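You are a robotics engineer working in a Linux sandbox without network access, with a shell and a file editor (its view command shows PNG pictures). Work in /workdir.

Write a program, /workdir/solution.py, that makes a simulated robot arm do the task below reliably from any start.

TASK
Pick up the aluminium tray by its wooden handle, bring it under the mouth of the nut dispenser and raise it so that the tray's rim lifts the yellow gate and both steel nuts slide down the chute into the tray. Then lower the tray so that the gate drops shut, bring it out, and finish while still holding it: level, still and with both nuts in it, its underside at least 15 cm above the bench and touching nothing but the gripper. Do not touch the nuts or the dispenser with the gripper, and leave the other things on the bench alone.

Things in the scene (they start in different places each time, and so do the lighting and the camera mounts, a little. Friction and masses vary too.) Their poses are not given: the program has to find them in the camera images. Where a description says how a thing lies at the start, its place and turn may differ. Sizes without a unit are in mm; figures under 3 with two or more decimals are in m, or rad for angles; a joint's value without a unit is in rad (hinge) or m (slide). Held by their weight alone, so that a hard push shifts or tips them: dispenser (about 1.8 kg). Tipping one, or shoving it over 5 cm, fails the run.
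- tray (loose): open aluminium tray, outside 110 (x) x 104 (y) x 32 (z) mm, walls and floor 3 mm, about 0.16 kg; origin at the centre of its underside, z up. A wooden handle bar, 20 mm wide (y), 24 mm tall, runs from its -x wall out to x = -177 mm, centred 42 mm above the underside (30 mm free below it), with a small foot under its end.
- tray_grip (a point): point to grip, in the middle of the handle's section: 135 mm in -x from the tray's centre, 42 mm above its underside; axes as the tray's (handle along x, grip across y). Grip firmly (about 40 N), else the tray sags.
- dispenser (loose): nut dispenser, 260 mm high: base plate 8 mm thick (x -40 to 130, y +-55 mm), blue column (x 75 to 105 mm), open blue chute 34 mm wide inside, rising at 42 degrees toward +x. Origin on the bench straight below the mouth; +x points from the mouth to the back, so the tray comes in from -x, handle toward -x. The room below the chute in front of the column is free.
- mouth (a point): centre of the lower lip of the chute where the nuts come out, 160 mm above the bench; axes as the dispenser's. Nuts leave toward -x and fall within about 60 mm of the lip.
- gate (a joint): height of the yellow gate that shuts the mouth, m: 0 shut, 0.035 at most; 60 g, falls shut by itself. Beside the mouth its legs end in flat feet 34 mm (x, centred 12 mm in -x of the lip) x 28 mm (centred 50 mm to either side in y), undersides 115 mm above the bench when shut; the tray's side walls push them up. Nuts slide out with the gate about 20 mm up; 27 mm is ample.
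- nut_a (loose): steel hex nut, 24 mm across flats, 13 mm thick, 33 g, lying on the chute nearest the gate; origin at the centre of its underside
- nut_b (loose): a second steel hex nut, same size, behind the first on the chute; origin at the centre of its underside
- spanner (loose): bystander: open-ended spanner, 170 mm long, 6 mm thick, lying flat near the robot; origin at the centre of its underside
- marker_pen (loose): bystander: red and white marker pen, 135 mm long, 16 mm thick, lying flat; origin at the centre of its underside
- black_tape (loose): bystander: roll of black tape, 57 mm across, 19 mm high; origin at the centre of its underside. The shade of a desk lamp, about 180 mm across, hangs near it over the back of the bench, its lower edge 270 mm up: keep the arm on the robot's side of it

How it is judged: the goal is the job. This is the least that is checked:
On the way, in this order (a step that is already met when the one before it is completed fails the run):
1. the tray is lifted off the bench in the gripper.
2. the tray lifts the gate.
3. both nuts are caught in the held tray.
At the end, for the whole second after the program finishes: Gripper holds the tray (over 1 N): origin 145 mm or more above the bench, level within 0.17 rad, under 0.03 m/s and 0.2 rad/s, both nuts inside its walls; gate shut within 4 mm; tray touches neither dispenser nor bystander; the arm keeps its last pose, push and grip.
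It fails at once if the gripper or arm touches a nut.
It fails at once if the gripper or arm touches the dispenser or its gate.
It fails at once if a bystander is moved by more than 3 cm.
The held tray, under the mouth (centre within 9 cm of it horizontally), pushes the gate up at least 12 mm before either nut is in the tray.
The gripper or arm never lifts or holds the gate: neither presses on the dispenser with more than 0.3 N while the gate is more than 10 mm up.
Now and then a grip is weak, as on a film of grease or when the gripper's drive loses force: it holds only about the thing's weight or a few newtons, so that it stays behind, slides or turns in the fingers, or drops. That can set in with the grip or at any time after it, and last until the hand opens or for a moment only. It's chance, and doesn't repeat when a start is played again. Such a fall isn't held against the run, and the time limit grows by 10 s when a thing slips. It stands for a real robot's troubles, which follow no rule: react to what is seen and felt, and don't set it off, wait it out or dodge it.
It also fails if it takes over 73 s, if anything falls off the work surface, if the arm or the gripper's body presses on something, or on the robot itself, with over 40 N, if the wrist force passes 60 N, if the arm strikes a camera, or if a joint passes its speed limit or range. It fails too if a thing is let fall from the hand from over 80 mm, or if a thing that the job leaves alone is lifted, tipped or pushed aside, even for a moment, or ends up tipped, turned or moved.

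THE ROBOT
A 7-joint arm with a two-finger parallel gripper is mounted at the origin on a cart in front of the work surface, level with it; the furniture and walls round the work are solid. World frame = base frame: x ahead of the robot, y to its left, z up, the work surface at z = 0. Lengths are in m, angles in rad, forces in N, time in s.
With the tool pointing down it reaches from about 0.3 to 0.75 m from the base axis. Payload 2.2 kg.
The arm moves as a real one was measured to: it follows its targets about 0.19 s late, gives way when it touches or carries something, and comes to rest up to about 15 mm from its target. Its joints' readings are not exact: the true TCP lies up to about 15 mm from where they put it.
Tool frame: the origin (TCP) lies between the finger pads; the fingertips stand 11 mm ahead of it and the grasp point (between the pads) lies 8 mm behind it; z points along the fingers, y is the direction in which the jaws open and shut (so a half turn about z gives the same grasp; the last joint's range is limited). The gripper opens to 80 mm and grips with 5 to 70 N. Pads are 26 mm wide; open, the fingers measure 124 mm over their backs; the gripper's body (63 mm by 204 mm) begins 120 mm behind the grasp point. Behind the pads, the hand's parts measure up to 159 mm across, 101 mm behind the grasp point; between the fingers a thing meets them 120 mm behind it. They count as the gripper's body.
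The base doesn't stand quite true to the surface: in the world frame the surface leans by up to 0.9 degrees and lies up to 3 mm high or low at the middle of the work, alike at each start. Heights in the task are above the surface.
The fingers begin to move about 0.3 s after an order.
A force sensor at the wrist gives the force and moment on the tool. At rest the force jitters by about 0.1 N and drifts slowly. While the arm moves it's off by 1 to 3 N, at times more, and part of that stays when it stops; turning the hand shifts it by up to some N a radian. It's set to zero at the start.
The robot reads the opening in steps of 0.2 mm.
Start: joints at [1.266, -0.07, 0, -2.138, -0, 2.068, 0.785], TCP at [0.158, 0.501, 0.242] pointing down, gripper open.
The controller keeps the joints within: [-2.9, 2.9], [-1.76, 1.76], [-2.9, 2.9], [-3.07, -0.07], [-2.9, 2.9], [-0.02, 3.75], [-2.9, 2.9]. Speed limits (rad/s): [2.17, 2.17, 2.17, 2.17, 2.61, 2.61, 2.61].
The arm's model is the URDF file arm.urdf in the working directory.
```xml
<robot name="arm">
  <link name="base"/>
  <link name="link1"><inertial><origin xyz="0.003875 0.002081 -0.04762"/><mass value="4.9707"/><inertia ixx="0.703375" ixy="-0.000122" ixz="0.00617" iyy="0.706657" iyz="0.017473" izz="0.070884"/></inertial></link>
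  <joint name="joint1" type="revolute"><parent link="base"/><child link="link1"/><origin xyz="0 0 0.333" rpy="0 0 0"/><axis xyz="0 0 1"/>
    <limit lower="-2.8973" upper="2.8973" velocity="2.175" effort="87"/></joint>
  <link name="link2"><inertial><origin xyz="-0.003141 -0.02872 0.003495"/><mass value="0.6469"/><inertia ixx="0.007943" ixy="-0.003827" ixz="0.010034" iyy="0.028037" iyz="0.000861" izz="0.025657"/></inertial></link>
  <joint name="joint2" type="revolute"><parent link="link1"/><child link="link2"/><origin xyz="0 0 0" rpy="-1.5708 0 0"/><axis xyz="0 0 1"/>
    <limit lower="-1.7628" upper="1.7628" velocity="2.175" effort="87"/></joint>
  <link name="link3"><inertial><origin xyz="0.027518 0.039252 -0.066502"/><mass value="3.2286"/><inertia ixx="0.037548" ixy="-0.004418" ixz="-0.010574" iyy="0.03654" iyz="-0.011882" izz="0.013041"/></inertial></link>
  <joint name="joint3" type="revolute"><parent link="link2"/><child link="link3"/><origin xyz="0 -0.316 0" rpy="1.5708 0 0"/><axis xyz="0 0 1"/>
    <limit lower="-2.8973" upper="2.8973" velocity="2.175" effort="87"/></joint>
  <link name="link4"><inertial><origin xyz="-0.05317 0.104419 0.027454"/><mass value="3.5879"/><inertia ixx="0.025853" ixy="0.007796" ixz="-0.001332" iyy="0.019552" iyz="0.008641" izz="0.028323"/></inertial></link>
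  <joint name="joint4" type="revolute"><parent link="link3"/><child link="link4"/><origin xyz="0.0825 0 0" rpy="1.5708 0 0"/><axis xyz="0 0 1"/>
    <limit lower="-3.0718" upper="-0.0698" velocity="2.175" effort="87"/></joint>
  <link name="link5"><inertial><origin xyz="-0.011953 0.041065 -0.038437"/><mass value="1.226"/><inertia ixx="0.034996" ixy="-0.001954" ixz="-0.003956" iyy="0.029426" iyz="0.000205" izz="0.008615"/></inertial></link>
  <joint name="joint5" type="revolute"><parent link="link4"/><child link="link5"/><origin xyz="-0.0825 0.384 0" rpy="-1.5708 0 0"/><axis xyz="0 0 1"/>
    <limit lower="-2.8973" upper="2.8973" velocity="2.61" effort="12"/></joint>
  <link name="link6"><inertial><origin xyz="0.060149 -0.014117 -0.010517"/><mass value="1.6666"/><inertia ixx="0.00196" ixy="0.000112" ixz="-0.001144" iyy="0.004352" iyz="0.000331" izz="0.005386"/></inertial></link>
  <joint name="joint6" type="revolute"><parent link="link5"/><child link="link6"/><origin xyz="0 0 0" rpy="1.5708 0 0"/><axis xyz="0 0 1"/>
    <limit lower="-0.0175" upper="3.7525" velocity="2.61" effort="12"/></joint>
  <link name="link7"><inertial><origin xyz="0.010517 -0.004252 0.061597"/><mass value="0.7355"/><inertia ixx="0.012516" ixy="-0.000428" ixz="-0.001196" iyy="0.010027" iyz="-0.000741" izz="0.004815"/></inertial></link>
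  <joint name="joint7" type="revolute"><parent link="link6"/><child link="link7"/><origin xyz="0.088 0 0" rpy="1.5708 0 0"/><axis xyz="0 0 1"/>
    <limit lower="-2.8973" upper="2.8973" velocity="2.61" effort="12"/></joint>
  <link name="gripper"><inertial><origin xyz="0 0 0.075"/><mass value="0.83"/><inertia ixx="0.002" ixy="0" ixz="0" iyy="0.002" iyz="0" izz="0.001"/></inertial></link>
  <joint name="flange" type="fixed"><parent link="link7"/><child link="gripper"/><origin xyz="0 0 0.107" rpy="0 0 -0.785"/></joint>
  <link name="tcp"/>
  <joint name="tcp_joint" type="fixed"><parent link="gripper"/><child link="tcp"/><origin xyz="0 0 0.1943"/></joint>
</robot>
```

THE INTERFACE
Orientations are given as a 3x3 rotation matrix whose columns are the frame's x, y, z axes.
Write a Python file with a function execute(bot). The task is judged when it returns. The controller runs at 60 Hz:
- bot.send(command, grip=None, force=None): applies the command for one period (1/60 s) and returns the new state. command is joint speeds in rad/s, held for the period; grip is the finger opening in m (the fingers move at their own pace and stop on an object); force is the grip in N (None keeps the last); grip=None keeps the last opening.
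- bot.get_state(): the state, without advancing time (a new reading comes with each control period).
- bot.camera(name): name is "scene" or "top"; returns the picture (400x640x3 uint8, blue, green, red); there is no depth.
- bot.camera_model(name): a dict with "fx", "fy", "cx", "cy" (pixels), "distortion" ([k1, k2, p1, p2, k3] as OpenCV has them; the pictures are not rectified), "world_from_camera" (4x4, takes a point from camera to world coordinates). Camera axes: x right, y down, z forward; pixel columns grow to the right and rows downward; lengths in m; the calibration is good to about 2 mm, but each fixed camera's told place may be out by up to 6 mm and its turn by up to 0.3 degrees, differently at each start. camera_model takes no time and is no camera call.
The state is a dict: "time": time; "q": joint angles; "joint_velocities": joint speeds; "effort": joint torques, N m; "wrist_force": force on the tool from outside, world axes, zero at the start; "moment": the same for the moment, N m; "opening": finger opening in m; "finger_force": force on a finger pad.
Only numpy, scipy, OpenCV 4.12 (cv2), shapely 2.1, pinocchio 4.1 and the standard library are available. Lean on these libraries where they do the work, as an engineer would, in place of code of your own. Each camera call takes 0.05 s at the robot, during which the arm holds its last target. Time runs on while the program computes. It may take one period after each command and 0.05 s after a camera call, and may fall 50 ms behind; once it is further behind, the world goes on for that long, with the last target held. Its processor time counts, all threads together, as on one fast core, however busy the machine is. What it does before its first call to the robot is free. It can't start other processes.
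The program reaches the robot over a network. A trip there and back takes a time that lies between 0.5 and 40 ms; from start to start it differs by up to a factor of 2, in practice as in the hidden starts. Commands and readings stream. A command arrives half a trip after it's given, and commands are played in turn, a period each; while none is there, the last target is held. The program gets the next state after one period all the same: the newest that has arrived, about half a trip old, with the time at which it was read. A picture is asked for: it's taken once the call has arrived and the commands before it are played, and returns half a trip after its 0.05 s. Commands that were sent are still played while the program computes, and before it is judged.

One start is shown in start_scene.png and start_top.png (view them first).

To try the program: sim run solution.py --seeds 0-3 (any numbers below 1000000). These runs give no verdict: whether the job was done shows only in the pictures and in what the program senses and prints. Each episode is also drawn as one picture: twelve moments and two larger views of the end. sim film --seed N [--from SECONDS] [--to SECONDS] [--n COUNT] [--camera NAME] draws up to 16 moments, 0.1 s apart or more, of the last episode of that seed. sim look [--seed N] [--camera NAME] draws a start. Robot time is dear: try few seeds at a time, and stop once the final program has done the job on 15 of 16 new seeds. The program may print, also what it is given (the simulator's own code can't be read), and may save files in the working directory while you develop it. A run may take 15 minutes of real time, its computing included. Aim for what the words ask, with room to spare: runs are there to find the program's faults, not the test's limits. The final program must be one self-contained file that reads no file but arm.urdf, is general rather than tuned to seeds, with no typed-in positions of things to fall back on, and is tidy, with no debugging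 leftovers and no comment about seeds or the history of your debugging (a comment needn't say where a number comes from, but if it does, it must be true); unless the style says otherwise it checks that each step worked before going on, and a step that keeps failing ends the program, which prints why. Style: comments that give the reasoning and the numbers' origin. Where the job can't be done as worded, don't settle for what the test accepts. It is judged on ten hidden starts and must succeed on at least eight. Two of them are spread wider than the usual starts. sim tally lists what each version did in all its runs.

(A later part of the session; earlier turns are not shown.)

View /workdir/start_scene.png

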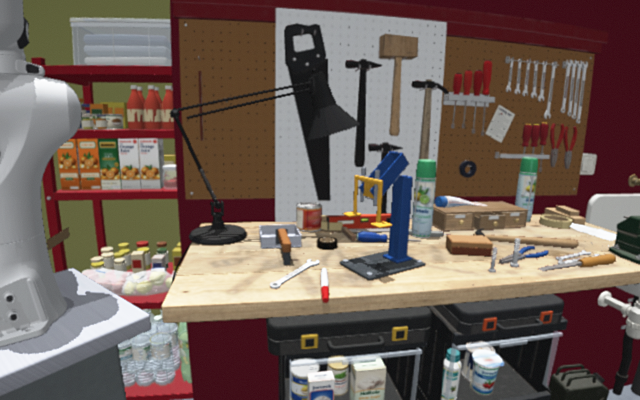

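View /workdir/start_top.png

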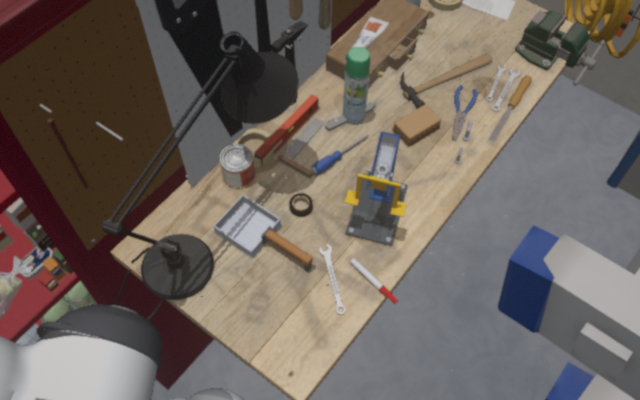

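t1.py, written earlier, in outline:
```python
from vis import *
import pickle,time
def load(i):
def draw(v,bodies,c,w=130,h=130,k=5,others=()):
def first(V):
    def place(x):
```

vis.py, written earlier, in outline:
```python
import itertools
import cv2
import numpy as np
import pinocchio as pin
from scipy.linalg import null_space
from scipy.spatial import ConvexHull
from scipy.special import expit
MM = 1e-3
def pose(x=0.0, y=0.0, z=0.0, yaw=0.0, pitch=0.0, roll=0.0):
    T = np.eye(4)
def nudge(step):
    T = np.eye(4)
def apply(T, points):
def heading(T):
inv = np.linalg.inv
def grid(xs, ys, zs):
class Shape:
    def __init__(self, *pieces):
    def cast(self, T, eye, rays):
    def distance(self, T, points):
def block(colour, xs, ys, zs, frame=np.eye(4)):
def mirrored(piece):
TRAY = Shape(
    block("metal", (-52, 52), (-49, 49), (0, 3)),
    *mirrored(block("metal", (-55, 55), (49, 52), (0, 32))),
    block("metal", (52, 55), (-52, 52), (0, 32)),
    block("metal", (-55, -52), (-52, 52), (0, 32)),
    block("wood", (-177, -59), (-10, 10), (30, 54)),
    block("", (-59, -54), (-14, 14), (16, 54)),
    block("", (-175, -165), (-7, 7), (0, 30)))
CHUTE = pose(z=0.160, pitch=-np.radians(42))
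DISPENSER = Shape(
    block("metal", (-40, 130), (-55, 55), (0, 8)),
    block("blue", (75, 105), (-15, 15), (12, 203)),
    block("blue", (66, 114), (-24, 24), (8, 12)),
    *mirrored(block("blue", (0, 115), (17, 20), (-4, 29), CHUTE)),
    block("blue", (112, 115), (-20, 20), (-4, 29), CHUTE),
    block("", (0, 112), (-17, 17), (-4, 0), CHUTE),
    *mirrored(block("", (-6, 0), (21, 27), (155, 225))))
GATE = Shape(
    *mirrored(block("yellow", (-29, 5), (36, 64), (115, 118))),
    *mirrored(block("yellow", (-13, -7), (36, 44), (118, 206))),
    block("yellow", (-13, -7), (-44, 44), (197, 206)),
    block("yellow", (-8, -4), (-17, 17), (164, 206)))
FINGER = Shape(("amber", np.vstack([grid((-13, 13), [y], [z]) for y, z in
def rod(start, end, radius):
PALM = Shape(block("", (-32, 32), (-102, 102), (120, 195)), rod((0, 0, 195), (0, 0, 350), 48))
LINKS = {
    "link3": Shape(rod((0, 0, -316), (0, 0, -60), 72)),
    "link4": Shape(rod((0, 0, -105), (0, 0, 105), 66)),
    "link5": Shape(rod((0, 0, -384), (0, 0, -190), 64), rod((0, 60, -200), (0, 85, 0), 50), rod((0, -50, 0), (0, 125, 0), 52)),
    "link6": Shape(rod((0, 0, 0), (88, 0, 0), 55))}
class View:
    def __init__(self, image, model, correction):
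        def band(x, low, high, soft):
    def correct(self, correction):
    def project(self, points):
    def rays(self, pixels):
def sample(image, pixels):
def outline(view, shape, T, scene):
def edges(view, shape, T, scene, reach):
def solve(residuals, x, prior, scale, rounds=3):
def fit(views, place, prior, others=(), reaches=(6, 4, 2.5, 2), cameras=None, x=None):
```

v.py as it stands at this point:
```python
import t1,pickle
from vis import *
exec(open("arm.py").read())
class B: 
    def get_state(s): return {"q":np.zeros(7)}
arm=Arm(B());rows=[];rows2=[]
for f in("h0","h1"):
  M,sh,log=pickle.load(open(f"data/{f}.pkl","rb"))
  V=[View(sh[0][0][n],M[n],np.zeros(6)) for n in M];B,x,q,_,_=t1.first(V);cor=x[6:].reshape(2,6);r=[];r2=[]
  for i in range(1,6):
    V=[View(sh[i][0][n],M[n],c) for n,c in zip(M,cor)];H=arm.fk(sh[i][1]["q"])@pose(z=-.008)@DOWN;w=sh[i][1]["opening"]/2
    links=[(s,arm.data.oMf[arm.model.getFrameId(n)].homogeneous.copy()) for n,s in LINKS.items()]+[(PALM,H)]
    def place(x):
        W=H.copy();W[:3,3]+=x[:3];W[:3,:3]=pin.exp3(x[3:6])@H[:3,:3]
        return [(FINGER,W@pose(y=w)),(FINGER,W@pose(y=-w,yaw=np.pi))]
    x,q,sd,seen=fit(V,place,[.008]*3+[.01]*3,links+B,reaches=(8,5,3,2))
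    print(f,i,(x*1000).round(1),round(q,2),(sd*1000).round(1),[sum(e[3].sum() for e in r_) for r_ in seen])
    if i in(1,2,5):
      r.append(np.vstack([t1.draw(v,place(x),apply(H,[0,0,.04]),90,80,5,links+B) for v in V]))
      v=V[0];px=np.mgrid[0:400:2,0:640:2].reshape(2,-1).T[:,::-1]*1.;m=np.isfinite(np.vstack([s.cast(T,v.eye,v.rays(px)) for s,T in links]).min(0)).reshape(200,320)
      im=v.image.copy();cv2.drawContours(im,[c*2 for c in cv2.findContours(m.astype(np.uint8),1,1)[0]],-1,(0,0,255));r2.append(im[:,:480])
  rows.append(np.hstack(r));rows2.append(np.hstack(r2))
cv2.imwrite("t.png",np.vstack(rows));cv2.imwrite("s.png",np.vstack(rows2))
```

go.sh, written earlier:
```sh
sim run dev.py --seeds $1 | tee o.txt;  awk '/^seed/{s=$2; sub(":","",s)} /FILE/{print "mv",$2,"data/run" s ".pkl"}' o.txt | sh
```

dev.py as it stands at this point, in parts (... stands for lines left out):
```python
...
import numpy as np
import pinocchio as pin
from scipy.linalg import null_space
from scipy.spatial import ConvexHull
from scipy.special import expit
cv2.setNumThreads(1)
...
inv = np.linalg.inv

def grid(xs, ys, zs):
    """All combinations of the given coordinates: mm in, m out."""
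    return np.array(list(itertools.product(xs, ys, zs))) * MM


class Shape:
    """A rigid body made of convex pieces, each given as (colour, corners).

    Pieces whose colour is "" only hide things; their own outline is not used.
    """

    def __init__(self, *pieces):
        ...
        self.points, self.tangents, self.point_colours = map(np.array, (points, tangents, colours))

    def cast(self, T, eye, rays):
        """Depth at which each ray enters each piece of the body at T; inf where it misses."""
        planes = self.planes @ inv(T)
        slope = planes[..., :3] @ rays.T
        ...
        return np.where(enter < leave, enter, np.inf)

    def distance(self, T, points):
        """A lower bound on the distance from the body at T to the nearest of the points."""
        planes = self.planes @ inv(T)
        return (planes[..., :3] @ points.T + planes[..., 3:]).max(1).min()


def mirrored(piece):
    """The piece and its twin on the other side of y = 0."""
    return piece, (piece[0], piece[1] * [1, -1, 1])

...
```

```bash
cd /workdir; cat > v.py <<'E'
import t1
from vis import *
for i in range(14):
    B=t1.first(t1.load(i))[0];T,D=B[0][1],B[1][1];o=[]
    for sl,lean in((0,0),(.02,0),(.04,0),(.02,.2),(.04,.3)):
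        H=T@pose(-.135+sl,0,.042,pitch=lean)
        P=np.vstack([apply(H,PALM.points),apply(H@pose(y=.032),FINGER.points),apply(H@pose(y=-.032,yaw=np.pi),FINGER.points)])
        o.append(min(s.distance(D,P) for s in(DISPENSER,GATE)))
    print(i,(inv(D)@T@[-.135,0,0,1])[:2]*1000,np.round(np.array(o)*1000))
E
python3 v.py
cat > solution.py <<'E'
"""Catch two nuts from a gated dispenser in a hand-held tray.

The tray, the dispenser, its gate and the robot's own fingers are all located the same way: a
model made of convex pieces is fitted to the colour edges in both cameras at once. The cameras'
and the joints' errors (each up to about 15 mm at the work) then drop out, because only the poses
of these things relative to each other are used. That matters, as the tray's side walls have to
meet the gate's 28 mm feet, which leaves 13 mm to either side.

Every move is followed by a look. A tray that has slipped is set down, found and gripped anew.
"""
import itertools
from collections import deque

import cv2
import numpy as np
import pinocchio as pin
from numpy.linalg import inv, norm
from scipy.linalg import null_space
from scipy.spatial import ConvexHull
from scipy.special import expit

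MM = 1e-3
DT = 1 / 60


class Failure(Exception):
    """The job cannot go on."""


class BadGrip(Exception):
    """The tray is not properly in the fingers and has to be gripped anew."""


# ---------------------------------------------------------------- geometry

def pose(x=0.0, y=0.0, z=0.0, yaw=0.0, pitch=0.0, roll=0.0):
    """A 4x4 transform. Positive pitch puts the +x end down."""
    T = np.eye(4)
    T[:3, :3] = pin.rpy.rpyToMatrix(float(roll), float(pitch), float(yaw))
    T[:3, 3] = x, y, z
    return T


def apply(T, points):
    return np.asarray(points) @ T[:3, :3].T + T[:3, 3]


def bearing(vector):
    return np.arctan2(vector[1], vector[0])


def difference(A, B):
    """Shift and rotation vector, in world axes, that take pose A to pose B."""
    return np.r_[B[:3, 3] - A[:3, 3], pin.log3(B[:3, :3] @ A[:3, :3].T)]


def displaced(T, step):
    """Pose T shifted, and turned about its own origin: the reverse of difference()."""
    T = T.copy()
    T[:3, 3] += step[:3]
    T[:3, :3] = pin.exp3(step[3:]) @ T[:3, :3]
    return T


def line(A, B, late=1):
    """A straight path, as a function of 0..1. With late > 1 the turn comes late in it."""
    step = difference(A, B)
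    return lambda s: displaced(A, step * np.repeat([s, s ** late], 3))


def grid(xs, ys, zs):
    """All combinations of the given coordinates: mm in, m out."""
    return np.array(list(itertools.product(xs, ys, zs))) * MM


def block(colour, xs, ys, zs, frame=np.eye(4)):
    return colour, apply(frame, grid(xs, ys, zs))


def rod(start, end, radius):
    """An eight-sided prism (mm), standing in for a round part of the arm."""
    start, end, turns = np.array(start), np.array(end), np.arange(8) * np.pi / 4
    ring = radius * np.c_[np.cos(turns), np.sin(turns)] @ null_space([end - start]).T
    return "", np.vstack([start + ring, end + ring]) * MM


def mirrored(piece):
    """The piece and its twin on the other side of y = 0."""
    return piece, (piece[0], piece[1] * [1, -1, 1])


class Shape:
    """A rigid body made of convex pieces, each given as (colour, corners).

    Pieces whose colour is "" hide what is behind them, but their own outline is not looked for.
    """

    def __init__(self, *pieces):
        self.colours = np.array([colour for colour, _ in pieces])
        planes, points, tangents, colours = [], [], [], []
        for colour, corners in pieces:
            faces = np.unique(ConvexHull(corners).equations.round(6), axis=0)
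            planes.append(faces)
            on_face = np.abs(corners @ faces[:, :3].T + faces[:, 3]) < 1e-5
            for i, j in itertools.combinations(range(len(corners)), 2):
                if np.sum(on_face[i] & on_face[j]) >= 2:  # two faces meet in an edge
                    edge = corners[j] - corners[i]
                    count = int(norm(edge) / (5 * MM) + 0.01)  # 5 mm is about two pixels
                    points += [corners[i] + edge * (k + 0.5) / count for k in range(count)]
                    tangents += [edge / norm(edge)] * count
                    colours += [colour] * count
        most = max(map(len, planes))
        self.planes = np.array([np.resize(faces, (most, 4)) for faces in planes])
        self.points, self.tangents, self.point_colours = map(np.array, (points, tangents, colours))

    def cast(self, T, eye, rays):
        """Depth at which each ray enters each piece of the body at T; inf where it misses."""
        planes = self.planes @ inv(T)
        slope = planes[..., :3] @ rays.T
        depth = -(planes @ np.r_[eye, 1])[..., None] / (slope + 1e-12)
        enter = np.where(slope < 0, depth, 0).max(1)
        leave = np.where(slope < 0, np.inf, depth).min(1)
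        return np.where(enter < leave, enter, np.inf)

    def distance(self, T, points):
        """A lower bound on the distance from the body at T to the nearest of the points."""
        planes = self.planes @ inv(T)
        return (planes[..., :3] @ points.T + planes[..., 3:]).max(1).min()


# Sizes in mm. They are the task's where it gives them; the others were measured in the pictures.
TRAY = Shape(
    block("metal", (-52, 52), (-49, 49), (0, 3)),
    *mirrored(block("metal", (-55, 55), (49, 52), (0, 32))),
    block("metal", (52, 55), (-52, 52), (0, 32)),
    block("metal", (-55, -52), (-52, 52), (0, 32)),
    block("wood", (-177, -59), (-10, 10), (30, 54)),
    block("", (-59, -54), (-14, 14), (16, 54)),  # the handle's bracket
    block("", (-175, -165), (-7, 7), (0, 30)))  # the handle's foot
GRIP = pose(-0.135, 0, 0.042)
CHUTE = pose(z=0.160, pitch=-np.radians(42))
DISPENSER = Shape(
    block("metal", (-40, 130), (-55, 55), (0, 8)),
    block("blue", (75, 105), (-15, 15), (12, 203)),
    block("blue", (66, 114), (-24, 24), (8, 12)),
    *mirrored(block("blue", (0, 115), (17, 20), (-4, 29), CHUTE)),
    block("blue", (112, 115), (-20, 20), (-4, 29), CHUTE),
    block("", (0, 112), (-17, 17), (-4, 0), CHUTE),
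    *mirrored(block("", (-6, 0), (21, 27), (155, 225))))  # the gate's guides
GATE = Shape(
    *mirrored(block("yellow", (-29, 5), (36, 64), (115, 118))),
    *mirrored(block("yellow", (-13, -7), (36, 44), (118, 206))),
    block("yellow", (-13, -7), (-44, 44), (197, 206)),
    block("yellow", (-8, -4), (-17, 17), (164, 206)))

# The hand frame has its origin at the grasp point and z up the fingers toward the wrist, so that
# it coincides with GRIP when the handle is held as it should be.
TCP_TO_HAND = pose(z=-0.008, roll=np.pi)
FINGER_PROFILE = [(0, -19), (2, -19), (20, 19), (35, 62), (39, 101), (0, 101)]
FINGER = Shape(("amber", np.vstack([grid((-13, 13), [y], [z]) for y, z in FINGER_PROFILE])))
PALM = Shape(block("", (-32, 32), (-102, 102), (120, 195)), rod((0, 0, 195), (0, 0, 350), 48))
# The arm is pale grey like the tray, so the fit has to know what it hides.
LINKS = {
    "link3": Shape(rod((0, 0, -316), (0, 0, -60), 72)),
    "link4": Shape(rod((0, 0, -105), (0, 0, 105), 66)),
    "link5": Shape(rod((0, 0, -384), (0, 0, -190), 64), rod((0, 60, -200), (0, 85, 0), 50),
                   rod((0, -50, 0), (0, 125, 0), 52)),
    "link6": Shape(rod((0, 0, 0), (88, 0, 0), 55))}


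def fingers(hand, opening):
    return [(FINGER, hand @ pose(yaw=side) @ pose(y=opening / 2)) for side in (0, np.pi)]


def seated(seat):
    """The tray in the hand frame.

    The flat pads leave it three freedoms: seat = (slide along x, slide along z, pitch).
    """
    return pose(seat[0], 0, seat[1], pitch=seat[2]) @ inv(GRIP)


# ---------------------------------------------------------------- vision

def band(value, low, high, softness):
    return expit((value - low) / softness) * expit((high - value) / softness)


def sample(image, pixels):
    return cv2.remap(image, pixels.astype(np.float32), None, cv2.INTER_LINEAR)


class View:
    """An undistorted picture, its camera, and how well each pixel matches each colour (0..1)."""

    def __init__(self, image, model, correction):
        self.K = np.array([[model["fx"], 0, model["cx"]], [0, model["fy"], model["cy"]], [0, 0, 1]])
        self.told = np.array(model["world_from_camera"], float)
        self.correct(correction)
        self.image = cv2.undistort(image, self.K, np.array(model["distortion"], float))
        bgr = self.image.astype(np.float32)
        # Hue (degrees) and saturation hardly change in shadow. As measured in the pictures:
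        # gate 38-60 and over 0.55, handle 24-31 and about 0.55, fingers 34-38 and about 0.65,
        # tray and base plate grey or bluish. The bench is as warm in hue, but at only 0.3.
        hue, sat, _ = cv2.split(cv2.cvtColor(bgr, cv2.COLOR_BGR2HSV))
        self.maps = {
            "yellow": band(hue, 38, 66, 1.5) * expit((sat - 0.45) / 0.04),
            "wood": band(hue, 15, 34, 1.5) * expit((sat - 0.40) / 0.03),
            "amber": band(hue, 32, 46, 1) * expit((sat - 0.46) / 0.03),
            "blue": band(hue, 195, 245, 4) * expit((sat - 0.35) / 0.05),
            "metal": np.maximum(expit((0.14 - sat) / 0.02),
                                band(hue, 150, 300, 10) * expit((0.3 - sat) / 0.03))}
        # Edges are placed mostly by colour, with little weight on brightness, which shadows own.
        b, g, r = cv2.split(bgr)
        self.tone = cv2.merge([r - b, 1.5 * (g - (r + b) / 2), 0.05 * (r + g + b)])

    def correct(self, correction):
        self.T = displaced(self.told, correction)
        self.eye = self.T[:3, 3]
        self.P = self.K @ inv(self.T)[:3]

    def project(self, points):
        scaled = points @ self.P[:, :3].T + self.P[:, 3]
        return scaled[..., :2] / scaled[..., 2:]

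    def rays(self, pixels):
        """Directions through the pixels, scaled to a depth of 1."""
        return np.c_[pixels, np.ones(len(pixels))] @ (self.T[:3, :3] @ inv(self.K)).T

    def cast(self, scene, pixels):
        """Depth and colour of the first piece of the scene [(shape, pose)] behind each pixel."""
        rays = self.rays(pixels)
        hits = np.vstack([shape.cast(T, self.eye, rays) for shape, T in scene])
        depth = hits.min(0)
        colours = np.concatenate([shape.colours for shape, _ in scene])
        return depth, np.where(np.isfinite(depth), colours[hits.argmin(0)], "")

    def outline(self, shape, T, scene):
        """The body's visible edge points at which its colour ends.

        Returns them in the body's frame and as pixels, with outward normals and colours.
        """
        keep = shape.point_colours != ""
        points, colours = shape.points[keep], shape.point_colours[keep]
        world = apply(T, points)
        pixels = self.project(world)
        along = self.project(apply(T, points + MM * shape.tangents[keep])) - pixels
        normals = along[:, ::-1] * [1, -1] / (norm(along, axis=1, keepdims=True) + 1e-9)
        depth = (world - self.eye) @ self.T[:3, 2]
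        inside, outside = [], []
        for side in (-0.5, 0.5):
            hit, colour = self.cast(scene, pixels + side * normals)
            inside.append((colour == colours) & (np.abs(hit - depth) < 8 * MM))
            outside.append((colour != colours) & (hit > depth - 3 * MM))
        flipped = inside[1] & outside[0]
        normals[flipped] *= -1
        keep = flipped | (inside[0] & outside[1])
        return points[keep], pixels[keep], normals[keep], colours[keep]

    def edges(self, shape, T, scene, reach):
        """Look up to `reach` pixels across the expected outline for the real one.

        Returns the points found (body frame), their pixels and normals, and the number sought.
        """
        points, pixels, normals, colours = self.outline(shape, T, scene)
        if not len(points):
            return points, pixels, normals, 0
        steps = np.arange(-reach - 1.5, reach + 1.51, 0.25)
        lines = pixels[:, None] + steps[:, None] * normals[:, None]
        match = np.zeros(lines.shape[:2])
        for colour in set(colours):
            match[colours == colour] = sample(self.maps[colour], lines[colours == colour])
        # The colour has to end there (judged over 3 pixels, the width of the blur);
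        # the steepest change of tone (over 1 pixel) then says exactly where.
        tone = sample(self.tone, lines)
        drop = np.clip(match[:, :-12] - match[:, 12:], 0, 1)
        slope = norm(tone[:, 8:-4] - tone[:, 4:-8], axis=2)
        steps = steps[6:-6]
        best = (np.sqrt(slope) * drop * np.exp(-0.5 * (steps / reach) ** 2)).argmax(1)
        shift = steps[best]
        for _ in range(2):
            weight = slope ** 2 * (np.abs(steps - shift[:, None]) <= 1) + 1e-9
            shift = weight @ steps / weight.sum(1)
        found = drop[np.arange(len(best)), best] > 0.35
        at = pixels + shift[:, None] * normals
        return points[found], at[found], normals[found], len(points)


def fit(views, place, spread, others=(), reaches=(7, 5, 3, 2)):
    """Fit parameters x, expected within `spread` of zero, so that place(x) matches the pictures.

    place(x) gives the bodies [(shape, pose)]; `others` only hide things. Returns x and, for each
    body, the share of its visible outline that was found within a pixel.
    """
    spread = np.array(spread, float)
    x = np.zeros(len(spread))

    def misses(x):
        return [np.concatenate([((view.project(apply(T, points)) - at) * normals).sum(1)
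                                for view, (points, at, normals, _) in zip(views, row)])
                for (_, T), row in zip(place(x), seen)]

    def residuals(x):
        # The misses of neighbouring points are alike, so each counts as good to only 2 pixels.
        return np.r_[np.concatenate(misses(x)) / 2, x / spread]

    def loss(z):
        # Cauchy's loss for the edges, some of which are false; plain squares for the expectation.
        scale = (reach / 6) ** 2
        soft = 1 / (1 + z / scale)
        rho = np.array([-scale * np.log(soft), soft, np.zeros_like(z)])
        rho[0, -len(x):], rho[1, -len(x):] = z[-len(x):], 1
        return rho

    for reach in reaches:
        bodies = place(x)
        seen = [[view.edges(shape, T, [*bodies, *others], reach) for view in views]
                for shape, T in bodies]
        x = least_squares(residuals, x, loss=loss, x_scale=spread * 10, max_nfev=4).x
    return x, [np.sum(np.abs(miss) < 1) / max(sum(edges[3] for edges in row), 20)
               for miss, row in zip(misses(x), seen)]


# For the coarse search: (colour, weight, points). A negative weight marks where it must not be.
TRAY_CUES = [
    ("wood", 1, grid(range(-168, -60, 20), [0], [52])),
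    ("wood", -0.5, grid(range(-168, -60, 34), [-36, 36], [42])),
    ("metal", 1, grid([-42, 0, 45], [-42, 0, 42], [28])),
    ("metal", -0.5, np.vstack([grid([-30, 30], [-76, 76], [16]), grid([80], [-30, 30], [16])]))]
DISPENSER_CUES = [
    ("yellow", 1, grid([-10], [-41, -20, 0, 20, 41], [201])),
    ("yellow", 1, grid([-22, -2], [-54, 54], [118])),
    ("blue", 1, np.vstack([grid([90], [0], [30, 70]),
                           apply(CHUTE, grid([40, 70, 100], [-19, 19], [28]))])),
    ("metal", 0.5, grid([-30, 20], [-42, 42], [8]))]


def search(views, cues, count):
    """The `count` likeliest poses of a thing that stands on the bench, best first.

    The first cue is tried at every heading on the pixels of its colour in the top view.
    """
    top = views[0]
    anchor = cues[0][2].mean(0)
    rays = top.rays(np.argwhere(top.maps[cues[0][0]][::2, ::2] > 0.5)[:, ::-1] * 2.0)
    spots = top.eye + rays * (anchor[2] - top.eye[2]) / rays[:, 2:]
    spots = spots[np.abs(norm(spots[:, :2], axis=1) - 0.55) < 0.35]  # the arm's reach, and some
    spots = spots[::len(spots) // 1500 + 1]
    if not len(spots):
        raise Failure(f"there is nothing of the colour '{cues[0][0]}' within reach")
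    yaws = np.radians(np.arange(-180, 180, 6))
    scores = np.zeros((len(yaws), len(spots)))
    for view, trust in zip(views, (1, 0.5)):  # from the side, more clutter lies behind things
        for colour, weight, marks in cues:
            soft = cv2.GaussianBlur(view.maps[colour], (0, 0), 1.5)
            for row, yaw in zip(scores, yaws):
                world = spots[:, None] + apply(pose(yaw=yaw), marks - anchor)
                row += trust * weight * sample(soft, view.project(world)).mean(1)
    poses = []
    for _ in range(count):
        i, j = np.unravel_index(scores.argmax(), scores.shape)
        poses.append(pose(*spots[j], yaws[i]) @ pose(*-anchor))
        scores[:, norm(spots - spots[j], axis=1) < 0.03] = -np.inf
    return poses


def locate(views, name, shapes, cues, others=()):
    """Search for a thing and fit it, allowing for a tray that rests on something."""
    results = []
    for guess in search(views, cues, 3):
        x, shares = fit(views, lambda x: [(shape, displaced(guess, x)) for shape in shapes],
                        [0.02, 0.02, 0.01, 0.06, 0.06, 0.2], others, (8, 6, 4, 3, 2))
        results.append((min(shares), displaced(guess, x)))
        if min(shares) > 0.6:
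            break
    share, T = max(results, key=lambda result: result[0])
    if share < 0.35:
        raise Failure(f"the {name} was not found standing on the bench")
    return T


#NUTS

# ---------------------------------------------------------------- arm

class Arm:
    """Moves the hand along paths, making up for the arm's softness and friction."""

    LAG = 12  # periods by which the arm follows late (0.19 s)
    # Fitted to logged torques: the arm is held by springs in the joints (N m/rad) and at the
    # flange (N/m, N m/rad). Joint 5 did not move in those logs and has a guessed value.
    JOINT_SPRINGS = np.diag([40, 30, 40, 25, 35, 25, 10])
    FLANGE_SPRINGS = np.diag([385] * 3 + [15] * 3)
    # A little less than the dry friction (N m) in the same logs; joints 3 and 5 hardly move.
    FRICTION = np.array([0.5, 0.6, 0, 0.5, 0, 0.4, 0.33])

    def __init__(self, bot):
        self.bot = bot
        self.model = pin.buildModelFromUrdf("arm.urdf")
        self.data = self.model.createData()
        self.states = deque([bot.get_state()] * 30, maxlen=30)
        self.target = np.array(self.state["q"], float)  # what the controller has been told
        self.plan = deque([self.target], maxlen=self.LAG + 1)  # where the joints should be
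        self.trim = np.zeros(7)
        self.direction = np.zeros(7)
        self.error = np.zeros(6)  # the hand as the cameras see it, less as the joints have it

    @property
    def state(self):
        return self.states[-1]

    def change(self, key):
        """Change of a wrist reading over 0.3 s, in hand axes.

        The readings wander as the hand turns, so only quick changes mean something.
        Medians keep out single spikes.
        """
        values = np.array([state[key] for state in self.states])
        return (np.median(values[-5:], 0) - np.median(values[-25:-16], 0)) @ self.hand()[:3, :3]

    def frame(self, name, q):
        pin.framesForwardKinematics(self.model, self.data, np.asarray(q))
        return self.data.oMf[self.model.getFrameId(name)].homogeneous

    def jacobian(self, name, q):
        return pin.computeFrameJacobian(self.model, self.data, q, self.model.getFrameId(name),
                                        pin.LOCAL_WORLD_ALIGNED)

    def hand(self, q=None):
        """The hand's pose at joints q, by default the measured ones."""
        tcp = self.frame("tcp", self.state["q"] if q is None else q)
        return displaced(tcp @ TCP_TO_HAND, self.error)

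    def planned(self):
        return self.hand(self.plan[-1])

    def bodies(self):
        links = [(shape, self.frame(name, self.state["q"])) for name, shape in LINKS.items()]
        return [(PALM, self.hand()), *links]

    def solve(self, T, q):
        """Joints near q that put the hand at T. Joint 3 stays put, and so the elbow stays up."""
        for _ in range(2):
            J = self.jacobian("tcp", q) * [1, 1, 0, 1, 1, 1, 1]
            q = q + J.T @ np.linalg.solve(J @ J.T + 1e-5 * np.eye(6), difference(self.hand(q), T))
        inside = np.minimum(q - self.model.lowerPositionLimit, self.model.upperPositionLimit - q)
        if inside.min() < 0.08 or norm(difference(self.hand(q), T)) > 0.005:
            raise Failure("the way leads out of the arm's reach")
        return q

    def step(self, q, trim=True, **grip):
        """Spend one period making for joints q."""
        # Lead each joint by the stretch of spring that its friction takes up. The lead reverses
        # over 4 mrad of travel, but takes at least 8 periods about it, so as not to jerk.
        turn = np.clip((q - self.plan[-1]) / 0.002, -0.25, 0.25)
        self.direction = np.clip(self.direction + turn, -1, 1)
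        self.plan.append(q)
        J = self.jacobian("gripper", q)
        lead = np.linalg.solve(self.JOINT_SPRINGS + J.T @ self.FLANGE_SPRINGS @ J,
                               self.FRICTION * self.direction)
        if trim:
            # An integrator takes out the rest, the load's sag included. 3/s is slow enough for
            # the lag; it fades at speed, where the miss is mostly the lag itself.
            gain = 3 / (1 + (np.abs(q - self.plan[0]).max() / 0.04) ** 2)
            miss = self.plan[0] - self.state["q"]
            self.trim = np.clip(self.trim + gain * DT * miss, -0.05, 0.05)
        speeds = np.clip((q + lead + self.trim - self.target) / DT, -1.7, 1.7)  # limit: 2.17
        self.target = self.target + speeds * DT
        self.states.append(self.bot.send(speeds, **grip))

    def hold(self, duration, **grip):
        for _ in range(round(duration / DT)):
            self.step(self.plan[-1], trim=False, **grip)

    def settle(self, patience):
        """Trim until the hand and the tray's place are within 1.5 mm, then come to rest."""
        marks = grid([0, 135], [0], [0])
        goal = apply(self.planned(), marks)
        for tick in range(self.LAG + round(patience / DT)):
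            self.step(self.plan[-1])
            if tick >= self.LAG and norm(apply(self.hand(), marks) - goal, axis=1).max() < 1.5 * MM:
                break
        self.hold(0.15)

    @staticmethod
    def ease(duration):
        """A minimum-jerk run from 0 to 1; its top speed is 1.9 times its mean."""
        s = np.linspace(0, 1, int(duration / DT) + 1)[1:]
        return s ** 3 * (10 - 15 * s + 6 * s ** 2)

    def swing(self, angle):
        """Turn about the base to the given bearing, at up to 1.5 rad/s."""
        start = self.plan[-1]
        turn = np.eye(7)[0] * (angle - start[0])
        for s in self.ease(0.4 + 1.25 * abs(turn[0])):
            self.step(start + s * turn)

    def follow(self, path, speed, alarm=lambda: False):
        """Move the hand along path(0..1) at about `speed`. False if the alarm stopped it."""
        knots = [path(s) for s in np.linspace(0, 1, 6)]
        steps = np.array([difference(A, B) for A, B in zip(knots, knots[1:])])
        # A turn counts as the travel of a point 0.15 m out, about where the tray is.
        length = 5 * max(norm(steps[:, :3], axis=1).max(), 0.15 * norm(steps[:, 3:], axis=1).max())
        for s in self.ease(0.4 + length / speed):
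            self.step(self.solve(path(s), self.plan[-1]))
            if alarm():
                return False
        return True

    def move(self, goal, speed, alarm=lambda: False):
        return self.follow(line(self.planned(), goal), speed, alarm)


# ---------------------------------------------------------------- the job

CAMERAS = ("top", "scene")
OPENING = 0.064  # 22 mm to spare on either side of the handle
# At 45 N the gate's weight and the nuts' landing turned the tray by up to 0.16 rad in the pads.
GRIP_FORCE = 70
# Heights of the tray's underside. It travels low, so that a slip tips it only a little, yet well
# above the tape (19 mm), the tallest thing on the way, and with its rim below the gate's feet.
TRAVEL_HEIGHT = 0.055
TOUCH_HEIGHT = 0.115 - 0.032  # the rim meets the gate's feet
GATE_LIFT = 0.027  # ample for the nuts, and 8 mm short of the gate's stop
FINAL_HEIGHT = 0.165  # 15 mm more than asked
# Places of the tray's centre along the dispenser's x. Under the mouth its inside spans -77 to
# 27 mm, around the nuts' landing (-60 to 0). Outside, its corners (76 mm from its centre) clear
# the gate's feet (-29 mm) by 30 mm however it is turned.
UNDER = -0.025
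OUTSIDE = -0.135


class Job:
    def __init__(self, bot):
        self.bot = bot
        self.arm = Arm(bot)
        self.models = [bot.camera_model(name) for name in CAMERAS]
        self.corrections = np.zeros((2, 6))
        self.views = None
        self.tray = self.dispenser = None
        self.gate = 0.0
        self.seat = np.zeros(3)
        self.gate_was_opened = False

    def say(self, text):
        print(f"{self.arm.state['time']:5.1f} s  {text}")

    # ---- seeing

    def look(self):
        images = [self.bot.camera(name) for name in CAMERAS]
        self.views = [View(*camera) for camera in zip(images, self.models, self.corrections)]

    def dispenser_bodies(self):
        return [(DISPENSER, self.dispenser), (GATE, self.dispenser @ pose(z=self.gate))]

    def survey(self):
        """Find the tray and the dispenser, and from them the cameras' errors and the bench."""
        self.look()
        tray, dispenser = (search(self.views, cues, 1)[0] for cues in (TRAY_CUES, DISPENSER_CUES))
        middle = pose(*(tray[:3, 3] + dispenser[:3, 3]) / 2)

        def place(x):
            for view, correction in zip(self.views, x[9:].reshape(2, 6)):
                view.correct(correction)
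            bench = middle @ pose(z=x[6], pitch=x[7], roll=x[8]) @ inv(middle)
            stand = bench @ dispenser @ pose(x[3], x[4], yaw=x[5])
            return [(TRAY, bench @ tray @ pose(x[0], x[1], yaw=x[2])),
                    (DISPENSER, stand), (GATE, stand)]

        # The spreads of the bench and the cameras are about two thirds of the task's bounds.
        spread = [0.02, 0.02, 0.2] * 2 + [0.002, 0.01, 0.01] + ([0.004] * 3 + [0.003] * 3) * 2
        x, shares = fit(self.views, place, spread, reaches=(7, 5, 3, 2, 2))
        if min(shares) < 0.5:
            raise Failure("the tray and the dispenser were not both found")
        (_, self.tray), (_, self.dispenser), _ = place(x)
        self.corrections = x[9:].reshape(2, 6)

    def find_again(self):
        """After a slip the tray may lie anywhere, and it may have nudged the dispenser."""
        self.look()
        self.gate = 0.0
        arm = self.arm.bodies()
        x, _ = fit(self.views,
                   lambda x: [(shape, T @ pose(x[0], x[1], yaw=x[2]))
                              for shape, T in self.dispenser_bodies()], [0.01, 0.01, 0.1], arm)
        self.dispenser = self.dispenser @ pose(x[0], x[1], yaw=x[2])
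        self.tray = locate(self.views, "tray", [TRAY], TRAY_CUES, arm + self.dispenser_bodies())

    def find_fingers(self):
        """Measure how far the empty hand is from where the joints put it."""
        self.look()
        hand, opening = self.arm.hand(), self.arm.state["opening"]
        others = [*self.arm.bodies(), *self.dispenser_bodies(), (TRAY, self.tray)]
        x, shares = fit(self.views, lambda x: fingers(displaced(hand, x), opening),
                        [0.008] * 3 + [0.01] * 3, others, (10, 7, 4, 3, 2))
        if np.mean(shares) < 0.4:
            return False
        self.arm.error = self.arm.error + x
        return True

    def find_gate(self):
        others = [*self.arm.bodies(), (DISPENSER, self.dispenser)]
        results = []
        for guess in (0, 0.014, 0.028):
            x, (share,) = fit(self.views, lambda x: [(GATE, self.dispenser @ pose(z=guess + x[0]))],
                              [0.01], others, (4, 2))
            results.append((share, guess + x[0]))
        share, self.gate = max(results)
        if share < 0.4:
            raise Failure("the gate is no longer to be seen on the dispenser")

    def find_held_tray(self):
        """Measure the hand's error and the tray's seat in it; raise BadGrip if it has slipped."""
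        self.look()
        hand, opening = self.arm.hand(), self.arm.state["opening"]
        others = self.arm.bodies() + self.dispenser_bodies()
        results = []
        # If the tray is not where it was, it has most likely swung nose down about the pads.
        for swing in (0, 0.12, 0.24, 0.36, 0.48, 0.6, 0.8, 1.0, 1.2):
            seat = self.seat + [0, 0, swing]

            def place(x):
                moved = displaced(hand, x[:6])
                return [(TRAY, moved @ seated(seat + x[6:])), *fingers(moved, opening)]

            x, shares = fit(self.views, place, [0.003] * 3 + [0.004] * 3 + [0.004, 0.004, 0.05],
                            others, (6, 4, 2))
            results.append((shares[0], x[:6], seat + x[6:]))
            if shares[0] > 0.5:
                break
        share, error, seat = max(results, key=lambda result: result[0])
        self.share = share #DEV
        if share < 0.25:
            raise BadGrip("the tray is not to be seen in the hand")
        self.arm.error, self.seat = self.arm.error + error, seat
        self.tray = self.arm.hand() @ seated(seat)
        # A small turn is made up for by the wrist. Beyond 8 mm down, the handle leaves the pads.
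        if abs(seat[2] + self.lean) > 0.15 or seat[1] < -0.008:
            raise BadGrip("the tray has slipped in the fingers")

    # ---- feeling

    def grip_is_firm(self):
        """The pads press hard on something about as wide as the handle (20 mm)."""
        state = self.arm.state
        return 0.012 < state["opening"] < 0.026 and state["finger_force"] > GRIP_FORCE / 2

    def bumped(self):
        return norm(self.arm.change("wrist_force")) > 8  # moving alone gives 3 N, at times more

    def slipping(self):
        """The tray hangs 0.17 N m on the wrist, which goes when it swings down or drops."""
        return not self.grip_is_firm() or self.arm.change("moment")[1] < -0.11

    # ---- moving

    def clearance(self, hands, opening, with_tray):
        """The least room between the dispenser and the hand (and tray) at these poses."""
        parts = [(PALM, np.eye(4)), *fingers(np.eye(4), opening)]
        parts += [(TRAY, seated(self.seat))] * with_tray
        points = np.vstack([apply(T, shape.points[::2]) for shape, T in parts])
        points = np.vstack([apply(hand, points) for hand in hands])
        return min(shape.distance(T, points) for shape, T in self.dispenser_bodies())

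    def tuck_in(self):
        """Go where the hand can swing about the base: inside the lamp, above the dispenser."""
        angle = bearing(self.arm.planned()[:3, 3])
        if not self.arm.move(pose(yaw=angle) @ pose(0.32, 0, 0.30), 0.25, self.bumped_hard):
            raise Failure("the hand met something on its way back")

    def bumped_hard(self):
        return norm(self.arm.change("wrist_force")) > 15  # fast turns alone gave up to 9 N

    def plan_carry(self, tray):
        """A path for the hand that takes the tray to this pose, turning it where there is room."""
        start, goal = self.arm.planned(), tray @ inv(seated(self.seat))
        if norm(difference(start, goal)[3:]) < 0.2:
            return line(start, goal)
        paths = [line(start, goal, late) for late in (1, 2, 3)]
        rooms = [self.clearance(map(path, np.linspace(0, 1, 12)), 0.02, True) for path in paths]
        return paths[np.argmax(np.minimum(rooms, 0.02))]

    def carry(self, tray, speed, patience=0.3, at_gate=False):
        """Take the held tray to a pose and look at it there.

        It stops and looks as soon as something feels wrong. At the gate, the gate's weight and
        the nuts' landing change the moment as much as a slip does, so there it is left out.
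        """
        def alarm():
            return self.bumped() or (not self.grip_is_firm() if at_gate else self.slipping())

        for _ in range(4):
            arrived = self.arm.follow(self.plan_carry(tray), speed, alarm)
            if arrived:
                self.arm.settle(patience)
            else:
                self.say("stopped: something felt wrong")
                self.arm.hold(0.45)
            if at_gate:
                self.look()
                self.find_gate()
            self.find_held_tray()
            if not self.grip_is_firm():
                raise BadGrip("the fingers have lost their grip")
            if norm(difference(self.arm.hand(), self.arm.planned())[:3]) > 0.015:
                raise Failure("something holds the tray back")
            if arrived:
                return
        raise Failure("the tray keeps meeting something")

    def at(self, x, height, yaw=0.0):
        """A level pose of the tray on the dispenser's centre line."""
        return self.dispenser @ pose(x, 0, height, yaw)

    # ---- the steps

    def choose_grasp(self):
        """The given grip point, or else the least change to it that keeps off the dispenser."""
        options = [(0, 0), (0.02, 0), (0.04, 0), (0.04, 0.15), (0.04, 0.3)]  # (along x, lean)
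        grasps = [self.tray @ GRIP @ pose(along, pitch=lean) for along, lean in options]
        rooms = [self.clearance([pose(z=up) @ grasp for up in (0, 0.03, 0.06)], OPENING, False)
                 for grasp in grasps]
        best = np.argmax(np.minimum(rooms, 0.03))  # twice the joints' error is plenty
        if rooms[best] < 0.01:
            raise Failure("the handle is too close to the dispenser to be gripped")
        self.lean = options[best][1]
        return grasps[best]

    def pick_up(self):
        arm = self.arm
        grasp = self.choose_grasp()
        arm.swing(bearing(grasp[:3, 3]))
        arm.hold(DT, grip=OPENING)
        # Here the fingertips are 29 mm above the handle, which is safe before the error is known.
        if not arm.move(pose(z=0.06) @ grasp, 0.18, self.bumped_hard):
            raise Failure("the hand met something on its way to the handle")
        arm.settle(0.1)
        if not self.find_fingers():
            raise Failure("the fingers were not found in the pictures")
        for _ in range(3):
            if not arm.move(grasp, 0.06, self.bumped):
                raise BadGrip("the fingers met something on the way down")
            arm.settle(0.7)
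            self.find_fingers()
            if norm(difference(arm.hand(), grasp)[:3]) < 0.005:
                break
        else:
            raise BadGrip("the fingers did not come to the handle")
        arm.hold(0.95, grip=0, force=GRIP_FORCE)  # 0.3 s before they start, 0.5 s to close
        offset = inv(arm.hand()) @ self.tray @ GRIP
        self.seat = np.array([offset[0, 3], offset[2, 3], np.arcsin(-offset[2, 0])])
        if not self.grip_is_firm():
            raise BadGrip("the fingers have no firm grip")
        level = pose(*self.tray[:2, 3], TRAVEL_HEIGHT, bearing(self.tray[:3, 0]))
        self.carry(level, 0.07, patience=0.1)
        self.say("the tray is lifted")

    def work_gate(self):
        """Bring the tray under the mouth, let the nuts out, shut the gate and come out again."""
        self.carry(self.at(OUTSIDE, TRAVEL_HEIGHT), 0.13)
        ready = self.at(UNDER, TOUCH_HEIGHT - 0.018)
        for _ in range(3):
            self.carry(ready, 0.09, patience=0.7)
            if norm(difference(self.tray, ready)[:2]) < 0.006:  # half of what the feet allow
                break
        else:
            raise Failure("the tray could not be lined up under the gate")
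        # One unbroken stroke: the first nut can get out well before the gate is fully up.
        height = TOUCH_HEIGHT + GATE_LIFT
        self.gate_was_opened = True
        for _ in range(3):
            self.carry(self.at(UNDER, height), 0.055, at_gate=True)
            if self.gate > GATE_LIFT - 0.004:
                break
            # Higher by what is missing, but never so high that the gate could meet its stop.
            rim = (inv(self.dispenser) @ self.tray)[2, 3] - TOUCH_HEIGHT
            height = TOUCH_HEIGHT + GATE_LIFT + np.clip(rim - self.gate, 0, 0.004)
        else:
            raise Failure("the tray does not lift the gate")
        self.say(f"the gate is {self.gate / MM:.0f} mm up")
        self.arm.hold(0.6)  # with the settling and the look, over a second for a 0.4 s slide
        self.carry(ready, 0.055, patience=0.1, at_gate=True)
        if self.gate > 0.004:
            raise Failure("the gate has not dropped shut")
        self.say("the gate is shut")

    def count_nuts(self):
        """Come out, and turn the tray from behind the hand into the top camera's view."""
        if (inv(self.dispenser) @ self.tray)[0, 3] > OUTSIDE + 0.02:
            self.carry(self.at(OUTSIDE, TRAVEL_HEIGHT), 0.09, patience=0.1)
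        sight = bearing(self.at(OUTSIDE, 0)[:3, 3] - self.views[0].eye)
        yaw = min(sight - np.radians(65) - bearing(self.dispenser[:3, 0]), 0)
        self.carry(self.at(OUTSIDE, TRAVEL_HEIGHT, yaw), 0.1, patience=0.1)
        self.yaw = yaw
        return 2

    def present(self):
        self.carry(self.at(OUTSIDE, FINAL_HEIGHT, self.yaw), 0.1)

    def run(self):
        self.survey()
        self.tuck_in()
        self.pick_up()
        self.work_gate()
        self.count_nuts()
        self.present()


def execute(bot):
    job = Job(bot)
    try:
        job.run()
    except Failure as reason:
        job.say(f"giving up: {reason}")
E
sed -i 's/^from scipy.spatial/from scipy.optimize import least_squares\nfrom scipy.spatial/' solution.py
cat >> rec.py <<'E'
_f=Job.find_held_tray
def _g(s):
    try: _f(s)
    finally:
        R=inv(s.dispenser)@s.tray
        print("   %.1f q %.2f"%(s.arm.state["time"],s.share),"err",s.arm.error*1000,"seat",s.seat*1000,"tray",R[:3,3]*1000,pin.rpy.matrixToRpy(R[:3,:3])*1000,"gate %.1f"%(s.gate*1000))
Job.find_held_tray=_g
E
cat solution.py rec.py > dev.py; sh go.sh 0-3
```

```text
0 [-188.87     5.654] [46. 45. 47. 48. 46.]
1 [-159.953  100.068] [41. 35. 34. 35. 34.]
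2 [-175.071   -7.148] [37. 36. 38. 38. 37.]
3 [-121.05    86.079] [37. 44. 53. 52. 66.]
4 [-118.587   13.297] [-1.  5. 11. 13. 39.]
5 [-249.383  -20.45 ] [89. 87. 85. 84. 79.]
6 [-155.852  171.393] [46. 46. 46. 50. 74.]
7 [-119.907   67.095] [ 6.  6. 23. 21. 36.]
8 [-161.747   91.498] [34. 42. 44. 44. 55.]
9 [-217.439  103.6  ] [71. 70. 84. 84. 84.]
10 [-95.984 100.268] [33. 44. 51. 54. 72.]
11 [-174.005   68.632] [44. 53. 66. 69. 93.]
12 [-203.779   -4.43 ] [57. 59. 60. 61. 63.]
13 [-117.137  131.161] [45. 62. 78. 80. 96.]
seed 0: ran (32.11 s, 1.48 s of it while the program computed)
  peaks (forces smoothed over 0.04 s; joint_speed as a share of its limit): {'wrist_N': 3.22, 'joint_speed': 0.58}
  printed:
     10.1 s  stopped: something felt wrong
       10.5 q 0.82 err [-1.1  3.6 -6.1  8.3  6.   2.4] seat [ 0.1 -0.7  6.1] tray [-175.6  137.9    3. ] [  10.7    9.  1470.5] gate 0.0
       12.2 q 0.54 err [-0.3  3.8 -5.7  9.1  6.6  2.9] seat [ 0.8 -0.3  6.6] tray [-173.4  141.8   58.8] [   0.9    2.6 1463.5] gate 0.0
     12.2 s  the tray is lifted
       15.1 q 0.85 err [-1.9  2.1 -5.1 10.1  6.6  2.8] seat [ 1.2  0.3 11. ] tray [-136.2   -1.3   55.9] [ 6.   5.9 -6.6] gate 0.0
       17.9 q 0.70 err [-1.9  2.9 -5.  11.1  6.   2.4] seat [ 1.9 -0.5 33.2] tray [-23.3   0.3  58.9] [-1.1 25.  -0.5] gate 0.0
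       19.9 q 0.77 err [-1.3  3.3 -4.7 11.5  6.4  2.7] seat [  1.6  -1.3 106.1] tray [-30.6   1.1  99.8] [-0.7 74.7  0.9] gate 18.4
       21.5 q 0.59 err [-1.1  3.2 -4.5 11.5  6.6  2.4] seat [  1.3  -1.6 108.6] tray [-26.9  -0.8 110.9] [ 0.6  0.9 -0.9] gate 30.1
     21.5 s  the gate is 30 mm up
       24.0 q 0.76 err [-1.3  3.2 -5.5 11.7  6.7  2.5] seat [  1.6  -1.2 102.5] tray [-24.4   1.5  64.1] [ 0.5 -5.8  1. ] gate 0.2
     24.0 s  the gate is shut
       26.3 q 0.88 err [-2.2  1.4 -4.7 12.1  6.8  2.4] seat [ 1.4 -0.6 96.1] tray [-136.4   -3.8   59.3] [ 2.6 -9.9 -0.9] gate 0.2
       28.0 q 0.87 err [-2.4  1.3 -3.9 12.2  6.9  1.8] seat [ 0.7 -1.5 91.7] tray [-135.7    0.2   54.9] [   3.2   -4.2 -475.3] gate 0.2
       30.3 q 0.39 err [-1.9  1.3 -2.5 12.4  6.9  2. ] seat [-0.3 -2.3 87.9] tray [-137.     0.3  166.7] [   1.8   -2.  -466.9] gate 0.2
    FILE data/r147429047.pkl
seed 1: ran (17.83 s, 0.84 s of it while the program computed)
  peaks (forces smoothed over 0.04 s; joint_speed as a share of its limit): {'wrist_N': 2.41, 'joint_speed': 0.58}
  printed:
     10.5 s  stopped: something felt wrong
       10.9 q 0.83 err [-2.4  9.4 -8.7 10.   5.6  6. ] seat [-1.6 -1.  -9. ] tray [-79.8 205.2   0.5] [ 17.8  -3.3 899.6] gate 0.0
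       12.7 q 0.73 err [-2.1  9.1 -7.2 11.2  6.3  7.1] seat [-0.5 -1.1 12.9] tray [-76.5 204.5  56.6] [ -0.2  30.2 896.9] gate 0.0
     12.7 s  the tray is lifted
     13.4 s  stopped: something felt wrong
       13.9 q 0.84 err [-2.1  9.3 -6.  11.6  6.5  7.6] seat [-0.7 -2.1  1.6] tray [-82.3 157.2  50.3] [  4.   26.6 686. ] gate 0.0
     14.1 s  stopped: something felt wrong
       14.6 q 0.82 err [-2.1  9.3 -6.3 12.2  6.8  8.5] seat [-0.7 -2.5  1.7] tray [-82.1 156.9  50.7] [  2.3  24.4 682.5] gate 0.0
     15.2 s  stopped: something felt wrong
       15.7 q 0.79 err [-2.1  9.3 -5.9 12.5  7.   8.4] seat [-0.7 -2.2 -0.1] tray [-92.8 115.5  54.2] [ -6.2  15.5 494.4] gate 0.0
     15.9 s  stopped: something felt wrong
       16.4 q 0.82 err [-2.1  9.3 -6.  12.8  7.3  8.5] seat [-0.8 -2.1  1.4] tray [-92.7 114.9  54.3] [ -6.7  16.2 489.8] gate 0.0
     16.4 s  giving up: the tray keeps meeting something
    FILE data/r147632194.pkl
seed 2: ran (32.78 s, 1.51 s of it while the program computed)
  peaks (forces smoothed over 0.04 s; joint_speed as a share of its limit): {'wrist_N': 2.91, 'joint_speed': 0.59}
  printed:
     10.7 s  stopped: something felt wrong
       11.1 q 0.88 err [-0.5 10.3 -7.8 12.   7.4  5.8] seat [-1.   0.1  0.4] tray [-172.1  125.3    1.3] [  22.4    5.3 1520.4] gate 0.0
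       12.9 q 0.81 err [-0.3  9.8 -6.8 13.1  8.1  7.1] seat [-0.3 -0.7  0.4] tray [-167.2  127.6   58.9] [  -1.7    7.  1518.4] gate 0.0
     12.9 s  the tray is lifted
       15.8 q 0.89 err [-2.4  8.1 -5.2 13.5  8.1  5.7] seat [ 0.3 -0.9  0. ] tray [-133.7   -5.2   57.8] [-2.6 -4.3 -8.2] gate 0.0
       18.7 q 0.71 err [-1.   8.5 -5.1 14.4  8.1  5.9] seat [-0.1 -0.3 11.9] tray [-23.1   2.5  61.2] [-0.4 16.6 -0.2] gate 0.0
       20.7 q 0.67 err [-0.5  8.3 -5.  15.3  8.6  5.6] seat [ 0.1 -2.  80. ] tray [-30.7   0.6  99. ] [ 5.1 73.  -0.7] gate 18.4
       22.2 q 0.64 err [-0.6  7.9 -5.1 15.7  9.   5.1] seat [ 0.2 -1.8 81.9] tray [-26.2  -0.1 111.7] [ 0.9 -1.2  0.1] gate 31.6
     22.2 s  the gate is 32 mm up
       24.7 q 0.85 err [-0.7  8.3 -5.3 16.5  8.9  4.9] seat [ 0.1 -0.6 70.7] tray [-24.6   0.1  65.7] [  0.5 -10.3  -0.4] gate 0.4
     24.7 s  the gate is shut
       27.1 q 0.93 err [-3.3  7.1 -4.7 16.5  8.9  4.3] seat [ 0.2 -1.3 60.1] tray [-137.7   -3.9   58.5] [  3.  -15.1  -0.9] gate 0.4
       28.6 q 0.87 err [-3.5  7.  -4.8 16.6  8.6  4. ] seat [ 0.6 -0.7 63.2] tray [-134.4   -1.4   54.6] [   3.1    2.4 -409.7] gate 0.4
       30.9 q 0.45 err [-2.2  8.2 -3.1 16.   8.1  4.6] seat [ 1.5 -2.5 81.7] tray [-136.2    1.   164.3] [   2.3   17.5 -398.8] gate 0.4
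    FILE data/r161491729.pkl
seed 3: ran (32.72 s, 1.75 s of it while the program computed)
  peaks (forces smoothed over 0.04 s; joint_speed as a share of its limit): {'wrist_N': 3.25, 'joint_speed': 0.63}
  printed:
       11.4 q 0.86 err [-3.4  6.4 -5.9  3.1  5.7 -3.1] seat [  0.8  -2.1 -16.7] tray [-182.4  208.1   58.6] [   5.   -18.8 2044.7] gate 0.0
     11.4 s  the tray is lifted
       15.0 q 0.82 err [-2.1  7.4 -6.5  4.6  5.4 -0.1] seat [-2.1 -0.7 -4.1] tray [-138.6    0.8   54.9] [-0.6 10.8 -2.6] gate 0.0
       17.9 q 0.78 err [-1.5  7.  -5.9  5.1  5.5  0.3] seat [-2.6 -1.2 -3.8] tray [-22.5  -0.2  62.2] [0.2 4.5 2.5] gate 0.0
       19.9 q 0.69 err [-1.5  7.  -5.5  5.7  5.9  0.3] seat [-1.9 -1.8 70.9] tray [-29.2  -0.3 103.7] [ 0.7 71.4  2.5] gate 21.8
       21.4 q 0.49 err [-2.2  7.4 -5.2  6.6  5.5 -0.2] seat [ -0.8  -0.3 113.1] tray [-27.9  -0.3 107.6] [  5.1  40.  -13. ] gate 29.9
     21.4 s  the gate is 30 mm up
       24.2 q 0.80 err [-1.3  7.1 -6.1  6.9  5.4 -0.2] seat [-1.6 -1.1 63.4] tray [-22.2   1.3  70.3] [  0.8 -50.8   0.6] gate -0.1
     24.2 s  the gate is shut
       26.6 q 0.90 err [-2.3  6.9 -6.5  7.6  5.3  0.6] seat [-2.  -1.  61.1] tray [-138.5    0.6   57. ] [-0.1 -9.1  9.1] gate -0.1
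       28.6 q 0.91 err [-2.7  6.9 -6.7  7.8  4.9  0.5] seat [-0.7 -0.3 64.9] tray [-135.    -1.9   54.8] [   1.6    6.  -758.4] gate -0.1
       30.9 q 0.46 err [-1.9  8.1 -4.8  7.3  4.7  1.2] seat [ 0.1 -2.  80.1] tray [-136.     0.8  164.6] [   0.4   12.2 -749.1] gate -0.1
    FILE data/r146218379.pkl
seed 0 drawn, picture: /workdir/pics/film_22_0.png
seed 1 drawn, picture: /workdir/pics/film_22_1.png
seed 2 drawn, picture: /workdir/pics/film_22_2.png
seed 3 drawn, picture: /workdir/pics/film_22_3.png
4 run
```

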